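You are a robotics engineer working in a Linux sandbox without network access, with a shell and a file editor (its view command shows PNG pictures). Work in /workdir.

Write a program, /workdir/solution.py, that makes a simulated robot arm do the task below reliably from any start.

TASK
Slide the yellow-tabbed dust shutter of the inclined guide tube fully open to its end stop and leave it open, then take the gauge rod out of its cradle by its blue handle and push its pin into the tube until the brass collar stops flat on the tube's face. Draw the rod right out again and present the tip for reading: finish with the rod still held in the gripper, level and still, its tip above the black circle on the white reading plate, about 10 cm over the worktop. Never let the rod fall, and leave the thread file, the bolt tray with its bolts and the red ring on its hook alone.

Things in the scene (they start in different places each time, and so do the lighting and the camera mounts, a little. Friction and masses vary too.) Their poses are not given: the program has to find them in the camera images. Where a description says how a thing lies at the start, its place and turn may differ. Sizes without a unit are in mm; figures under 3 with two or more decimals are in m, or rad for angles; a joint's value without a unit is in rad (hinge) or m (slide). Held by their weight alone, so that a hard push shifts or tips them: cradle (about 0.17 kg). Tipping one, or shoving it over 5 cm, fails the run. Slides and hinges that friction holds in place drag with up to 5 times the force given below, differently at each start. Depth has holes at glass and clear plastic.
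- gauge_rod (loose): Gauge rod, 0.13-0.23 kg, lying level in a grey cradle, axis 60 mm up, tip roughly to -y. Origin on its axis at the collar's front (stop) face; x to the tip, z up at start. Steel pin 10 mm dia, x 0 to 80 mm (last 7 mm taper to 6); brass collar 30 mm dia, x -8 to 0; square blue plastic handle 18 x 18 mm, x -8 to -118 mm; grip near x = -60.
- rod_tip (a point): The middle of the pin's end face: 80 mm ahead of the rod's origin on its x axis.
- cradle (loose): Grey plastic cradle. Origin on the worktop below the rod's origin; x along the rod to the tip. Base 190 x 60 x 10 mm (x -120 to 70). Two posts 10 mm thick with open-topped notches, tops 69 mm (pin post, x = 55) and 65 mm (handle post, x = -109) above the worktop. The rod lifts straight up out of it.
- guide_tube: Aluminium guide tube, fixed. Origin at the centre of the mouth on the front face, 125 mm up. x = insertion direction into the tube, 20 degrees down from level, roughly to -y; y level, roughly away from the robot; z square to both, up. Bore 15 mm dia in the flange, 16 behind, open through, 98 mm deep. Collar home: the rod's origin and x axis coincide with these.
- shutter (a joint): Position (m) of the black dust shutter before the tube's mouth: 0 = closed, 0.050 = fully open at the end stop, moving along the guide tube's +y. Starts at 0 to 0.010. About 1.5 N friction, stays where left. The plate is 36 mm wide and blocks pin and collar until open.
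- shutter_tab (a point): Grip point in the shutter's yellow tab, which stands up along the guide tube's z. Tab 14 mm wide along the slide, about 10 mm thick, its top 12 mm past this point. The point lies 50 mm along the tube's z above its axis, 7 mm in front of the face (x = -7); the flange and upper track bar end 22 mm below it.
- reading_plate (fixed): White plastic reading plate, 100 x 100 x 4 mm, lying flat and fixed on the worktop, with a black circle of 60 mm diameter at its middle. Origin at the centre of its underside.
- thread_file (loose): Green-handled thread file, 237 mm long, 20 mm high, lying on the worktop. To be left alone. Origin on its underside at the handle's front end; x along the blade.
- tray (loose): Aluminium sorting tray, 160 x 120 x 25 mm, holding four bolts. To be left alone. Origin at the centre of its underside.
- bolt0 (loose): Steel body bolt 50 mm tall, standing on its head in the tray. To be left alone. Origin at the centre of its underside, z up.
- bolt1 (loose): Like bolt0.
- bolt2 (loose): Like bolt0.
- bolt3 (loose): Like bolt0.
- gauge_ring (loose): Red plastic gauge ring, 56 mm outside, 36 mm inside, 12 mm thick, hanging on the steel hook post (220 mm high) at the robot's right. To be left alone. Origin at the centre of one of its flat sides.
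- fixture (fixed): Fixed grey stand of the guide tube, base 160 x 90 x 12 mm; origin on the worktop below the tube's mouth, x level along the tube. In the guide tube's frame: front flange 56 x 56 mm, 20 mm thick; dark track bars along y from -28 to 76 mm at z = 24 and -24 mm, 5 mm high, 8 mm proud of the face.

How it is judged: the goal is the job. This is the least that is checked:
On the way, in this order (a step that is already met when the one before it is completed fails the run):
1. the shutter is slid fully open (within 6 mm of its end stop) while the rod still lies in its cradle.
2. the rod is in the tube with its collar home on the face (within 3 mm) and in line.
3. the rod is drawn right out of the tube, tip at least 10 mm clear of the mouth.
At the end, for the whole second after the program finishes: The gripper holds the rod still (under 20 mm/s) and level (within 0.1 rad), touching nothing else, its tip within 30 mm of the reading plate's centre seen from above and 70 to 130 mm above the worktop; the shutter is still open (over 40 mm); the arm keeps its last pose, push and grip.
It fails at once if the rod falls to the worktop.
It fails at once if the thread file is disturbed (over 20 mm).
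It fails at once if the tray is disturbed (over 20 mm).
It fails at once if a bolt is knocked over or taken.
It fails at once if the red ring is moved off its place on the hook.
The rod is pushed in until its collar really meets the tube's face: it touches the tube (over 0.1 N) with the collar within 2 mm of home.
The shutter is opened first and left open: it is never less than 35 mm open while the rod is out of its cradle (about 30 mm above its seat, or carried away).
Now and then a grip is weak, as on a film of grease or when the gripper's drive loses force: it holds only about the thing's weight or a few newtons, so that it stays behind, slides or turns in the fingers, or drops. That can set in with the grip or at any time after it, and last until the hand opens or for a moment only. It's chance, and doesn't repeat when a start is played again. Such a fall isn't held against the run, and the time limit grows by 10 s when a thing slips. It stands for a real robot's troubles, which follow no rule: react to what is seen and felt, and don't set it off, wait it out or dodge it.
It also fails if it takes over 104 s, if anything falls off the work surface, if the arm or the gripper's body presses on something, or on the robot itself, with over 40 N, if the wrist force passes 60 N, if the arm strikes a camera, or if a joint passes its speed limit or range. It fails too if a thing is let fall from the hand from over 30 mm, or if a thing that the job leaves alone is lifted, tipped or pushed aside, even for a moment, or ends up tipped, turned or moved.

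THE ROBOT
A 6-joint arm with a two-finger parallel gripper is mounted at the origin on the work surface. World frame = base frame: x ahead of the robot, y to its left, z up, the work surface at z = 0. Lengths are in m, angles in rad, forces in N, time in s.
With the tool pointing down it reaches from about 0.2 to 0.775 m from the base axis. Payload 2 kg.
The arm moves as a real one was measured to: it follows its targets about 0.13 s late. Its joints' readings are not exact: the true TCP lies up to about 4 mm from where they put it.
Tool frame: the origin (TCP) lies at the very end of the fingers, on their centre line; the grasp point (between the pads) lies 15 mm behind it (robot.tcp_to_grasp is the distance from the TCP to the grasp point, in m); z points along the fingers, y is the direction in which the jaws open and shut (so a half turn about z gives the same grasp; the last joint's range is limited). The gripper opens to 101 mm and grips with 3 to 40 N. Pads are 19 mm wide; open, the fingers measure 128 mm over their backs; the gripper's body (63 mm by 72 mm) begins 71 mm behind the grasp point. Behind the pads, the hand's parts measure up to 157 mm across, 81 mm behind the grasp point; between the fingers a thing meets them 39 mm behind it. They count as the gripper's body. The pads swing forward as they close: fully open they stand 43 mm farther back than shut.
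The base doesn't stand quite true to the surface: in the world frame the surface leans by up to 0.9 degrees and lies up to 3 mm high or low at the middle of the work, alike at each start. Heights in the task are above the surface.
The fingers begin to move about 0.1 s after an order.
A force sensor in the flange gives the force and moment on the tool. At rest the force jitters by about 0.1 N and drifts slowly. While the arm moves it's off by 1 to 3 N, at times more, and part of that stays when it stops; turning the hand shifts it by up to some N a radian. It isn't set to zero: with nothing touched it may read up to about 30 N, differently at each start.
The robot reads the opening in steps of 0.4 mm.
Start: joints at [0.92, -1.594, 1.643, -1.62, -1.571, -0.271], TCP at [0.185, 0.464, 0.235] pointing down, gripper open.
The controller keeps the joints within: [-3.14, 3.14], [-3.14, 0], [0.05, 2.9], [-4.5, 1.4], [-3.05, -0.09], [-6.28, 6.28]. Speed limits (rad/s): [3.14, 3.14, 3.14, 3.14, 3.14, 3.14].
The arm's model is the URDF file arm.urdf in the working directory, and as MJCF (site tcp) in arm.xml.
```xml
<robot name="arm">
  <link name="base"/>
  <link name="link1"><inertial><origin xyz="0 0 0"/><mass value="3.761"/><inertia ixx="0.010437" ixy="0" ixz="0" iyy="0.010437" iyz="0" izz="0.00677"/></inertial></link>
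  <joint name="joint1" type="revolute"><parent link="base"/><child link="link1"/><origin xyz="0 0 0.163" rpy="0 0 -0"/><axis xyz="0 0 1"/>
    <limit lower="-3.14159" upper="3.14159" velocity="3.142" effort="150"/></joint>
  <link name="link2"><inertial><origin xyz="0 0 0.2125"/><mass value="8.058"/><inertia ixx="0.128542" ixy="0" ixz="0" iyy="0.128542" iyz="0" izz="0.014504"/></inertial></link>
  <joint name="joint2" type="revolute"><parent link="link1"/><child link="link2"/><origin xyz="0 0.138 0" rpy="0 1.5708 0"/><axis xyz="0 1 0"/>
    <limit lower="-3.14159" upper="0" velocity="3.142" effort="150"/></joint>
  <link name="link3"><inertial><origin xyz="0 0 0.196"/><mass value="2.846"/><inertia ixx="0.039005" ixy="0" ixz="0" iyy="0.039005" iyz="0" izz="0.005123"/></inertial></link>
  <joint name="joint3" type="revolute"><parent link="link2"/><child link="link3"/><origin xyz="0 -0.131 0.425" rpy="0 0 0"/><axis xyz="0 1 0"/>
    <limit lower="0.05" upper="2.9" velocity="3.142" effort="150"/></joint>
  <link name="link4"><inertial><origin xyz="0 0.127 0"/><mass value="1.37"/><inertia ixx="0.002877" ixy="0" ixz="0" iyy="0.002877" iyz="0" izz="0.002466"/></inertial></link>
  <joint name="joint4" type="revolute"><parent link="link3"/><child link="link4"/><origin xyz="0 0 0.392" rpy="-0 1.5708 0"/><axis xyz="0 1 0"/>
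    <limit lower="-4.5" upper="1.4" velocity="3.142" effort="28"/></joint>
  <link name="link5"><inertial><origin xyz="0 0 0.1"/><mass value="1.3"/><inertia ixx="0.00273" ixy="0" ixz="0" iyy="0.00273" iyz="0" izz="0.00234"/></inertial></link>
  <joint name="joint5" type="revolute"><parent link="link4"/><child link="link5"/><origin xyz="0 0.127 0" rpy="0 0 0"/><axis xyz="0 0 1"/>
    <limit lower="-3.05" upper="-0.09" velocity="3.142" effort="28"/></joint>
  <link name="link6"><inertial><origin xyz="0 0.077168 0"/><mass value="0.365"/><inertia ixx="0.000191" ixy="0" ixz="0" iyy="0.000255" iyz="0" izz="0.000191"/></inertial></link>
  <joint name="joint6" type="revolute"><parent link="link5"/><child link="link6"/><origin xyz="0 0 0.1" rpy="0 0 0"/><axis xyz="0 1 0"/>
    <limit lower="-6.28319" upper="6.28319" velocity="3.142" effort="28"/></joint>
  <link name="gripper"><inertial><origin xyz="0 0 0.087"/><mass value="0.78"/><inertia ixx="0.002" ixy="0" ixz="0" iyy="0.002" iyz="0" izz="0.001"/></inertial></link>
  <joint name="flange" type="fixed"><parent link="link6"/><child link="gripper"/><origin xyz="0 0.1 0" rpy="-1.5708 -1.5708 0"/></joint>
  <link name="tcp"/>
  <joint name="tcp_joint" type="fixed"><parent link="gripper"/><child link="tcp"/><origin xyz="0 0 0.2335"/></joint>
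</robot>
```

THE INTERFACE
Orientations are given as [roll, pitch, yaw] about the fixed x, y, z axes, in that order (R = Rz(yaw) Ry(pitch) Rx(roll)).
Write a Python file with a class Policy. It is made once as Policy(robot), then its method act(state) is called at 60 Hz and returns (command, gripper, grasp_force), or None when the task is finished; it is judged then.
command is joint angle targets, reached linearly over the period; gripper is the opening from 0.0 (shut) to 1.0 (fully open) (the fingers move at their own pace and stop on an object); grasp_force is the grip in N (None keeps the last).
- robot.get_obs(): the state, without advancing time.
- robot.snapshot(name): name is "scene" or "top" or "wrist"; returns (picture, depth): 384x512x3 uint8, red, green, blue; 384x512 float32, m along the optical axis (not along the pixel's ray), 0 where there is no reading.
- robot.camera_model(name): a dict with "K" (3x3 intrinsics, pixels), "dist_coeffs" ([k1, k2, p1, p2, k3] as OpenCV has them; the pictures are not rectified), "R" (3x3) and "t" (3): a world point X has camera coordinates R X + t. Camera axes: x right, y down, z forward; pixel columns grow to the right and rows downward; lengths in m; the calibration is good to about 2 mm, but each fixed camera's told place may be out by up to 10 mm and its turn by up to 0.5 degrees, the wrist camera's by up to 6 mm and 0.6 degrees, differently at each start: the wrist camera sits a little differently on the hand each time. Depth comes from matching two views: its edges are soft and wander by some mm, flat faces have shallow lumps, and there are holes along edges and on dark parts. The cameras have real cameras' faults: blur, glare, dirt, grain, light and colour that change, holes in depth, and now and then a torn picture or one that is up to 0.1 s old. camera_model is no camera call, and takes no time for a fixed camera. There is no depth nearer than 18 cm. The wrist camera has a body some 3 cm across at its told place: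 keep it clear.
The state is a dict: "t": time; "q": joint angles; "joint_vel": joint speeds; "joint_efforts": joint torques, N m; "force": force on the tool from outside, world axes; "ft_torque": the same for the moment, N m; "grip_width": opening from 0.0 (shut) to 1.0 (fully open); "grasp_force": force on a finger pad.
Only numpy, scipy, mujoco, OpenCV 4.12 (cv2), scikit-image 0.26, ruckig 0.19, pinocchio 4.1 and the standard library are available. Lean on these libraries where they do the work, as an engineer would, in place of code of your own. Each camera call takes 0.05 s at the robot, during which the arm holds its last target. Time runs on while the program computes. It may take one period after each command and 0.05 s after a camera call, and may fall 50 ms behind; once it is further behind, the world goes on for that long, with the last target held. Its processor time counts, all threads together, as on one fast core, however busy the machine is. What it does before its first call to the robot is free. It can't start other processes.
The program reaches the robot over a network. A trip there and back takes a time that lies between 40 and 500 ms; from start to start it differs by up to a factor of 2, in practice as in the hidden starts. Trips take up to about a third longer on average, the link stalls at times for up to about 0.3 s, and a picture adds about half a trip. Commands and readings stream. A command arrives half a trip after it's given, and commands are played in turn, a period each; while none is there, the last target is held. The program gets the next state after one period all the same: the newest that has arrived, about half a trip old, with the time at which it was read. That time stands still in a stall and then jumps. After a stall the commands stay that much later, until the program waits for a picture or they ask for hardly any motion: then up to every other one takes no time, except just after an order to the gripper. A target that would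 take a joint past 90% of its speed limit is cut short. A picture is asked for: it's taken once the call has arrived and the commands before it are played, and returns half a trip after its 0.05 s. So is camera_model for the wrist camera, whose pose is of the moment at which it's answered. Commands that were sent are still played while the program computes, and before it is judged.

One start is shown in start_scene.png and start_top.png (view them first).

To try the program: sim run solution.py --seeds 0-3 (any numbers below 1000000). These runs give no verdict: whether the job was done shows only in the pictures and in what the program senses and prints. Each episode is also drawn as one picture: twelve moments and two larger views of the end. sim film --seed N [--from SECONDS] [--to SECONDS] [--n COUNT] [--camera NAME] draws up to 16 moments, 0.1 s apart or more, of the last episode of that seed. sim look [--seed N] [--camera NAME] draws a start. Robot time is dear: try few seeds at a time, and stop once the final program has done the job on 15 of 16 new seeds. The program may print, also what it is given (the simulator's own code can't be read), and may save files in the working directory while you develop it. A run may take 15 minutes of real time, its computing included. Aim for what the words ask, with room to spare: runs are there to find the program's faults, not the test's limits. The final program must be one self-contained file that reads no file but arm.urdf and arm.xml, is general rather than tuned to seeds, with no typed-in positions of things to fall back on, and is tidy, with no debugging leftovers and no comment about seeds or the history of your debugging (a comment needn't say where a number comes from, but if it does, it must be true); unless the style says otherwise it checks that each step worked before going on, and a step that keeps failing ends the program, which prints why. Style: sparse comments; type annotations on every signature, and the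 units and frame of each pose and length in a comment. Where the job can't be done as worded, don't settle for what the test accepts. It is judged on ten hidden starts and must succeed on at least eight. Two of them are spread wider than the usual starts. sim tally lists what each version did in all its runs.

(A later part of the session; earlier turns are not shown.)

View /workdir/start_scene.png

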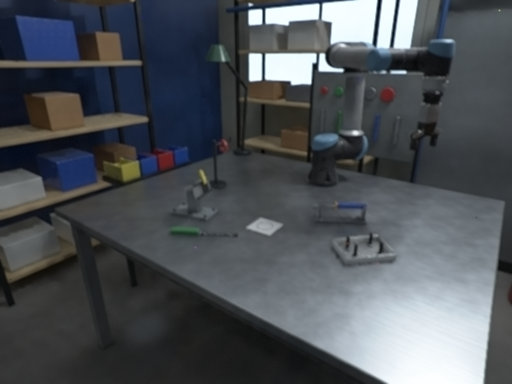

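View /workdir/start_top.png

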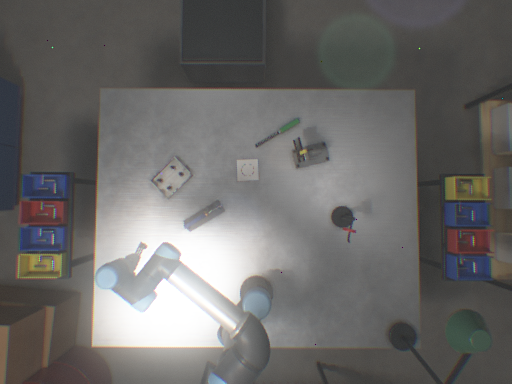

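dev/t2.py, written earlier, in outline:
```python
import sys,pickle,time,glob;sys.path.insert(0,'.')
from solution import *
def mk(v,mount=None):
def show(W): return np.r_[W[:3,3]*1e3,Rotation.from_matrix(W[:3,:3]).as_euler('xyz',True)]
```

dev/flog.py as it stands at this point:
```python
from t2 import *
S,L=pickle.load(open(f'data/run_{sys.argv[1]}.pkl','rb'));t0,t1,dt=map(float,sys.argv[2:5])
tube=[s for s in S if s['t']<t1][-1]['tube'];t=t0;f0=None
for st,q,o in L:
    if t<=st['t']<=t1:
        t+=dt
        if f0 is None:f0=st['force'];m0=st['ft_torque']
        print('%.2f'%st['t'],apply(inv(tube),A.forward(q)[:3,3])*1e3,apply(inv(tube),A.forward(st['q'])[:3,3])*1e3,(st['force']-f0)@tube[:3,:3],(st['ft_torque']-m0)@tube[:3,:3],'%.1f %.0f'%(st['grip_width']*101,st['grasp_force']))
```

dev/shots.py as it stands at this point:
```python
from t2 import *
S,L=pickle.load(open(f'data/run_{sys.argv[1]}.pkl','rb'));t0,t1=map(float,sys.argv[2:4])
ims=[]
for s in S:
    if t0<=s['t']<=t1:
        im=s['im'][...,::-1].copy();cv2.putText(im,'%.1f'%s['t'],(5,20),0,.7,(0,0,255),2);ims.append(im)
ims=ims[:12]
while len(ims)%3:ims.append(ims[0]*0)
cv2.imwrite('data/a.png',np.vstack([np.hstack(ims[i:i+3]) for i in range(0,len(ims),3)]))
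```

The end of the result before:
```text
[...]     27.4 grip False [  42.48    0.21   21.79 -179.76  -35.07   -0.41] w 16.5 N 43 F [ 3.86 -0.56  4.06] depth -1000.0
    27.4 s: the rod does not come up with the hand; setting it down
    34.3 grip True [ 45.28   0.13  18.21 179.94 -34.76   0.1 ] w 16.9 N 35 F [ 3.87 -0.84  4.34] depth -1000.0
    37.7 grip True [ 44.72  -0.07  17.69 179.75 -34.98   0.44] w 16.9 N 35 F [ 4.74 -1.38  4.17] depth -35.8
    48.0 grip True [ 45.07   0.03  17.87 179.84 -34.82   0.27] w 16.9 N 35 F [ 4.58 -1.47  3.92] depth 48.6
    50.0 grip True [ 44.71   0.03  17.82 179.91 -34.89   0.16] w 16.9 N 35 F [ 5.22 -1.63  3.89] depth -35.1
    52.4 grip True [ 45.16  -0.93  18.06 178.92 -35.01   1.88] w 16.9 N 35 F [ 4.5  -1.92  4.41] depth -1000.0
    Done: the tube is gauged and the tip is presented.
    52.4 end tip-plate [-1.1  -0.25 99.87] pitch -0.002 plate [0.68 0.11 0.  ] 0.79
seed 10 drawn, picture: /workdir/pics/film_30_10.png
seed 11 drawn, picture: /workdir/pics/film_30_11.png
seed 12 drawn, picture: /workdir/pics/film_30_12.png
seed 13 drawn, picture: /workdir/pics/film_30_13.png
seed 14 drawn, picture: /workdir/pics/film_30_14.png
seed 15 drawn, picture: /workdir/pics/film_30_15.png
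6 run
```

```bash
cd /workdir; cat > dev/peak.py <<'E'
from t2 import *
for tag in sys.argv[1:]:
    S,L=pickle.load(open(f'data/run_{tag}.pkl','rb'));F=np.array([l[0]['force'] for l in L]);t=np.array([l[0]['t'] for l in L])
    d=norm(F-np.median(F,0),axis=1);print(tag,[(int(k),int(d[(t>=k)&(t<k+1)].max())) for k in range(int(t[-1])) if d[(t>=k)&(t<k+1)].max(initial=0)>10])
E
python dev/peak.py 9731 35353 42439; python dev/flog.py 9731 25.5 30.5 .12; python dev/flog.py 35353 38.5 42 .15
python dev/shots.py 35353 19 43; cp data/a.png data/b.png;  python dev/shots.py 9731 20 35
```

View /workdir/data/b.png

View /workdir/data/a.png

```text
9731 [(13, 10), (15, 20), (16, 24), (28, 59), (32, 10), (46, 14), (47, 14)]
35353 [(15, 16), (39, 13), (40, 16), (41, 12)]
42439 [(12, 11), (16, 20), (17, 21), (41, 16), (42, 16)]
25.51 [-270.23 -249.93 -183.42] [-270.36 -249.82 -183.27] [0. 0. 0.] [0. 0. 0.] 16.9 35
25.62 [-270.23 -249.93 -183.42] [-270.36 -249.78 -183.26] [-0.22  0.38 -0.09] [0.05 0.04 0.07] 16.9 35
25.77 [-270.23 -249.93 -183.42] [-270.33 -249.88 -183.37] [ 0.64  1.11 -2.02] [0.03 0.36 0.2 ] 17.6 11
25.88 [-270.23 -249.93 -183.42] [-270.3  -249.82 -183.35] [ 0.74  1.36 -2.29] [0.03 0.35 0.19] 17.6 11
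26.50 [-270.24 -249.93 -183.4 ] [-270.24 -249.86 -183.38] [ 0.56  1.27 -2.12] [0.03 0.34 0.19] 17.6 11
26.52 [-270.27 -249.93 -183.33] [-270.29 -249.84 -183.34] [ 0.5   1.35 -2.19] [0.03 0.35 0.19] 17.6 11
26.53 [-270.32 -249.93 -183.2 ] [-270.29 -249.84 -183.35] [ 0.35  1.06 -2.22] [0.03 0.35 0.19] 17.6 11
26.54 [-270.4  -249.93 -182.99] [-270.29 -249.82 -183.35] [ 0.72  1.07 -2.03] [0.03 0.34 0.19] 17.6 11
26.56 [-270.52 -249.93 -182.68] [-270.32 -249.83 -183.34] [ 0.31  1.31 -2.12] [0.04 0.35 0.19] 17.6 11
26.59 [-270.89 -249.92 -181.7 ] [-270.27 -249.84 -183.35] [ 0.65  1.18 -2.09] [0.03 0.35 0.19] 17.6 11
26.72 [-272.89 -249.86 -176.52] [-270.26 -249.85 -183.34] [ 0.66  1.4  -2.45] [0.03 0.35 0.2 ] 17.6 11
26.83 [-274.41 -249.82 -172.57] [-270.24 -249.91 -183.31] [ 0.97  1.56 -3.88] [-0.13  0.53  0.13] 17.6 11
26.95 [-274.54 -249.82 -172.22] [-270.84 -250.03 -181.6 ] [ 1.67  1.18 -4.34] [-0.18  0.59  0.08] 17.6 10
27.07 [-274.54 -249.82 -172.22] [-272.55 -249.98 -177.25] [ 1.44 -0.63 -4.83] [-0.27  0.7   0.02] 16.5 43
27.18 [-274.54 -249.82 -172.22] [-274.08 -249.85 -173.6 ] [ 1.48  0.6  -3.72] [-0.25  0.69  0.03] 16.5 43
27.31 [-274.54 -249.82 -172.22] [-274.44 -249.88 -172.51] [ 1.92  0.87 -4.5 ] [-0.27  0.7   0.02] 16.5 43
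27.82 [-274.53 -249.82 -172.25] [-274.48 -249.9  -172.31] [ 1.7   0.52 -4.69] [-0.28  0.7   0.04] 16.5 43
27.84 [-274.5  -249.82 -172.32] [-274.5  -249.91 -172.31] [ 1.57  0.67 -4.91] [-0.27  0.71  0.03] 16.5 43
27.85 [-274.45 -249.82 -172.45] [-274.49 -249.88 -172.3 ] [ 1.47  0.63 -5.04] [-0.28  0.7   0.04] 16.5 43
27.87 [-274.37 -249.82 -172.66] [-274.5  -249.89 -172.3 ] [ 1.69  0.7  -4.75] [-0.27  0.71  0.03] 16.5 43
27.92 [-273.95 -249.83 -173.76] [-274.49 -249.92 -172.33] [ 1.54  0.7  -4.73] [-0.27  0.7   0.03] 16.5 43
28.02 [-272.88 -249.86 -176.54] [-274.47 -249.9  -172.32] [ 1.84  0.55 -4.95] [-0.27  0.7   0.03] 16.5 43
28.14 [-271.44 -249.9  -180.28] [-274.45 -249.9  -172.43] [ 1.7   0.7  -4.98] [-0.27  0.68  0.03] 16.5 43
28.27 [-270.35 -249.93 -183.11] [-273.78 -249.89 -174.26] [ 1.88  1.05 -4.91] [-0.27  0.72  0.02] 16.5 43
28.38 [-270.23 -249.93 -183.42] [-272.81 -249.94 -176.78] [ 1.55  1.29 -4.05] [-0.26  0.72  0.03] 16.5 43
28.51 [-270.23 -249.93 -183.42] [-272.01 -249.24 -179.3 ] [-10.84  -8.    28.52] [ 1.31 -4.53 -0.89] 16.5 47
28.62 [-270.23 -249.93 -183.42] [-272.05 -248.26 -180.34] [-12.77  -7.74  34.56] [ 2.25 -5.74 -0.39] 17.6 20
28.75 [-270.23 -249.93 -183.42] [-270.74 -249.76 -182.79] [ 1.36  0.68 -2.49] [-0.17  0.5   0.02] 24.6 0
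28.88 [-270.23 -249.93 -183.42] [-270.25 -249.93 -183.37] [ 1.    0.8  -2.81] [-0.12  0.46  0.07] 41.1 0
28.98 [-270.23 -249.93 -183.42] [-270.25 -249.92 -183.4 ] [ 1.21  1.34 -3.47] [-0.12  0.45  0.08] 41.8 0
29.11 [-270.24 -249.94 -183.42] [-270.22 -249.94 -183.43] [ 1.35  1.37 -2.71] [-0.12  0.47  0.08] 42.2 0
29.23 [-272.61 -250.88 -181.57] [-270.23 -249.92 -183.4 ] [ 1.32  0.99 -3.09] [-0.12  0.46  0.08] 42.2 0
29.35 [-284.21 -255.49 -172.49] [-270.22 -249.92 -183.41] [ 1.59  1.1  -2.97] [-0.12  0.46  0.08] 42.2 0
29.47 [-300.87 -262.12 -159.47] [-270.5  -250.13 -183.21] [ 1.62  1.43 -2.85] [-0.12  0.45  0.08] 42.2 0
29.59 [-314.64 -267.59 -148.7 ] [-275.03 -252.08 -179.55] [ 2.78  0.64 -3.88] [-0.12  0.46  0.06] 42.2 0
29.71 [-315.89 -268.09 -147.73] [-287.45 -256.83 -170.03] [ 3.57  1.27 -3.64] [-0.11  0.48  0.07] 42.2 0
29.82 [-315.89 -268.09 -147.73] [-302.5  -262.46 -158.48] [ 2.41 -0.05 -2.9 ] [-0.09  0.48  0.09] 42.2 0
29.94 [-315.89 -268.09 -147.73] [-312.34 -266.33 -150.8 ] [ 1.32 -0.53 -3.27] [-0.11  0.46  0.09] 42.2 0
30.07 [-315.89 -268.09 -147.73] [-315.47 -267.82 -148.18] [ 1.86  0.73 -3.19] [-0.1   0.48  0.09] 42.2 0
30.18 [-315.89 -268.09 -147.73] [-315.83 -268.03 -147.82] [ 1.47  0.96 -3.08] [-0.12  0.47  0.08] 42.2 0
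38.50 [-39.79  -1.09  -6.82] [-45.07  -1.22  -7.27] [0. 0. 0.] [0. 0. 0.] 16.9 35
38.65 [-39.79  -1.09  -6.82] [-41.7   -1.26  -7.59] [-5.47 -1.65 -1.24] [-0.25  1.58 -0.14] 16.9 35
38.81 [-39.67  -1.09  -6.82] [-40.84  -1.26  -7.79] [-6.65 -1.61 -1.79] [-0.43  2.12 -0.25] 16.9 35
38.95 [-39.27  -1.09  -6.82] [-40.79  -1.26  -7.81] [-6.9  -2.   -1.85] [-0.48  2.17 -0.28] 16.9 35
39.10 [-38.82  -1.09  -6.82] [-40.68  -1.25  -7.82] [-6.93 -1.92 -2.14] [-0.46  2.24 -0.27] 16.9 35
39.25 [-38.37  -1.09  -6.82] [-40.41  -1.23  -7.89] [-8.08 -1.89 -2.28] [-0.48  2.46 -0.27] 16.9 35
39.40 [-37.92  -1.09  -6.82] [-40.04  -1.26  -7.95] [-8.48 -1.75 -2.2 ] [-0.53  2.68 -0.29] 16.9 35
39.55 [-37.47  -1.09  -6.82] [-39.69  -1.27  -8.04] [-9.68 -1.69 -2.16] [-0.57  2.91 -0.32] 16.9 35
39.70 [-37.02  -1.09  -6.82] [-39.31  -1.28  -8.16] [-10.27  -1.6   -3.07] [-0.58  3.13 -0.32] 16.9 35
39.86 [-36.57  -1.09  -6.82] [-38.92  -1.24  -8.17] [-10.07  -1.66  -3.74] [-0.52  3.24 -0.28] 16.9 35
40.01 [-36.07  -1.09  -6.82] [-38.57  -1.26  -8.25] [-11.55  -1.88  -4.29] [-0.57  3.48 -0.3 ] 16.9 35
40.17 [-35.62  -1.09  -6.82] [-38.11  -1.26  -8.34] [-11.7   -2.24  -4.73] [-0.52  3.6  -0.27] 16.9 35
40.30 [-35.62  -1.09  -6.82] [-37.81  -1.26  -8.43] [-12.02  -2.01  -5.21] [-0.47  3.72 -0.24] 16.9 35
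40.48 [-35.62  -1.09  -6.82] [-37.43  -1.29  -8.55] [-12.88  -2.07  -5.24] [-0.53  3.89 -0.28] 16.9 35
40.60 [-35.62  -1.09  -6.82] [-37.39  -1.28  -8.49] [-13.16  -1.75  -5.19] [-0.56  3.96 -0.29] 16.9 35
40.76 [-36.42  -1.09  -6.82] [-37.44  -1.29  -8.55] [-13.35  -1.85  -5.28] [-0.56  3.97 -0.29] 16.9 35
40.92 [-43.91  -1.09  -6.82] [-37.4   -1.25  -8.51] [-13.48  -1.74  -5.26] [-0.55  3.94 -0.29] 16.9 35
41.05 [-52.91  -1.09  -6.82] [-37.86  -1.37  -8.46] [ 0.67  1.26 -9.72] [0.37 0.46 0.19] 16.9 36
41.20 [-60.91  -1.09  -6.82] [-43.27  -1.39  -7.65] [ 1.97  0.27 -1.58] [ 0.    0.05 -0.02] 16.9 37
41.35 [-67.43  -1.09  -6.82] [-51.59  -1.27  -7.32] [ 1.86  0.3  -1.12] [-0.   -0.04 -0.02] 16.9 37
41.51 [-67.79  -1.09  -6.82] [-60.85  -1.19  -7.13] [1.68 0.23 0.46] [ 0.01 -0.14 -0.02] 16.9 38
41.65 [-67.79  -1.09  -6.82] [-66.52  -1.14  -6.99] [ 2.06 -0.08  0.65] [ 0.   -0.11 -0.02] 16.9 38
```

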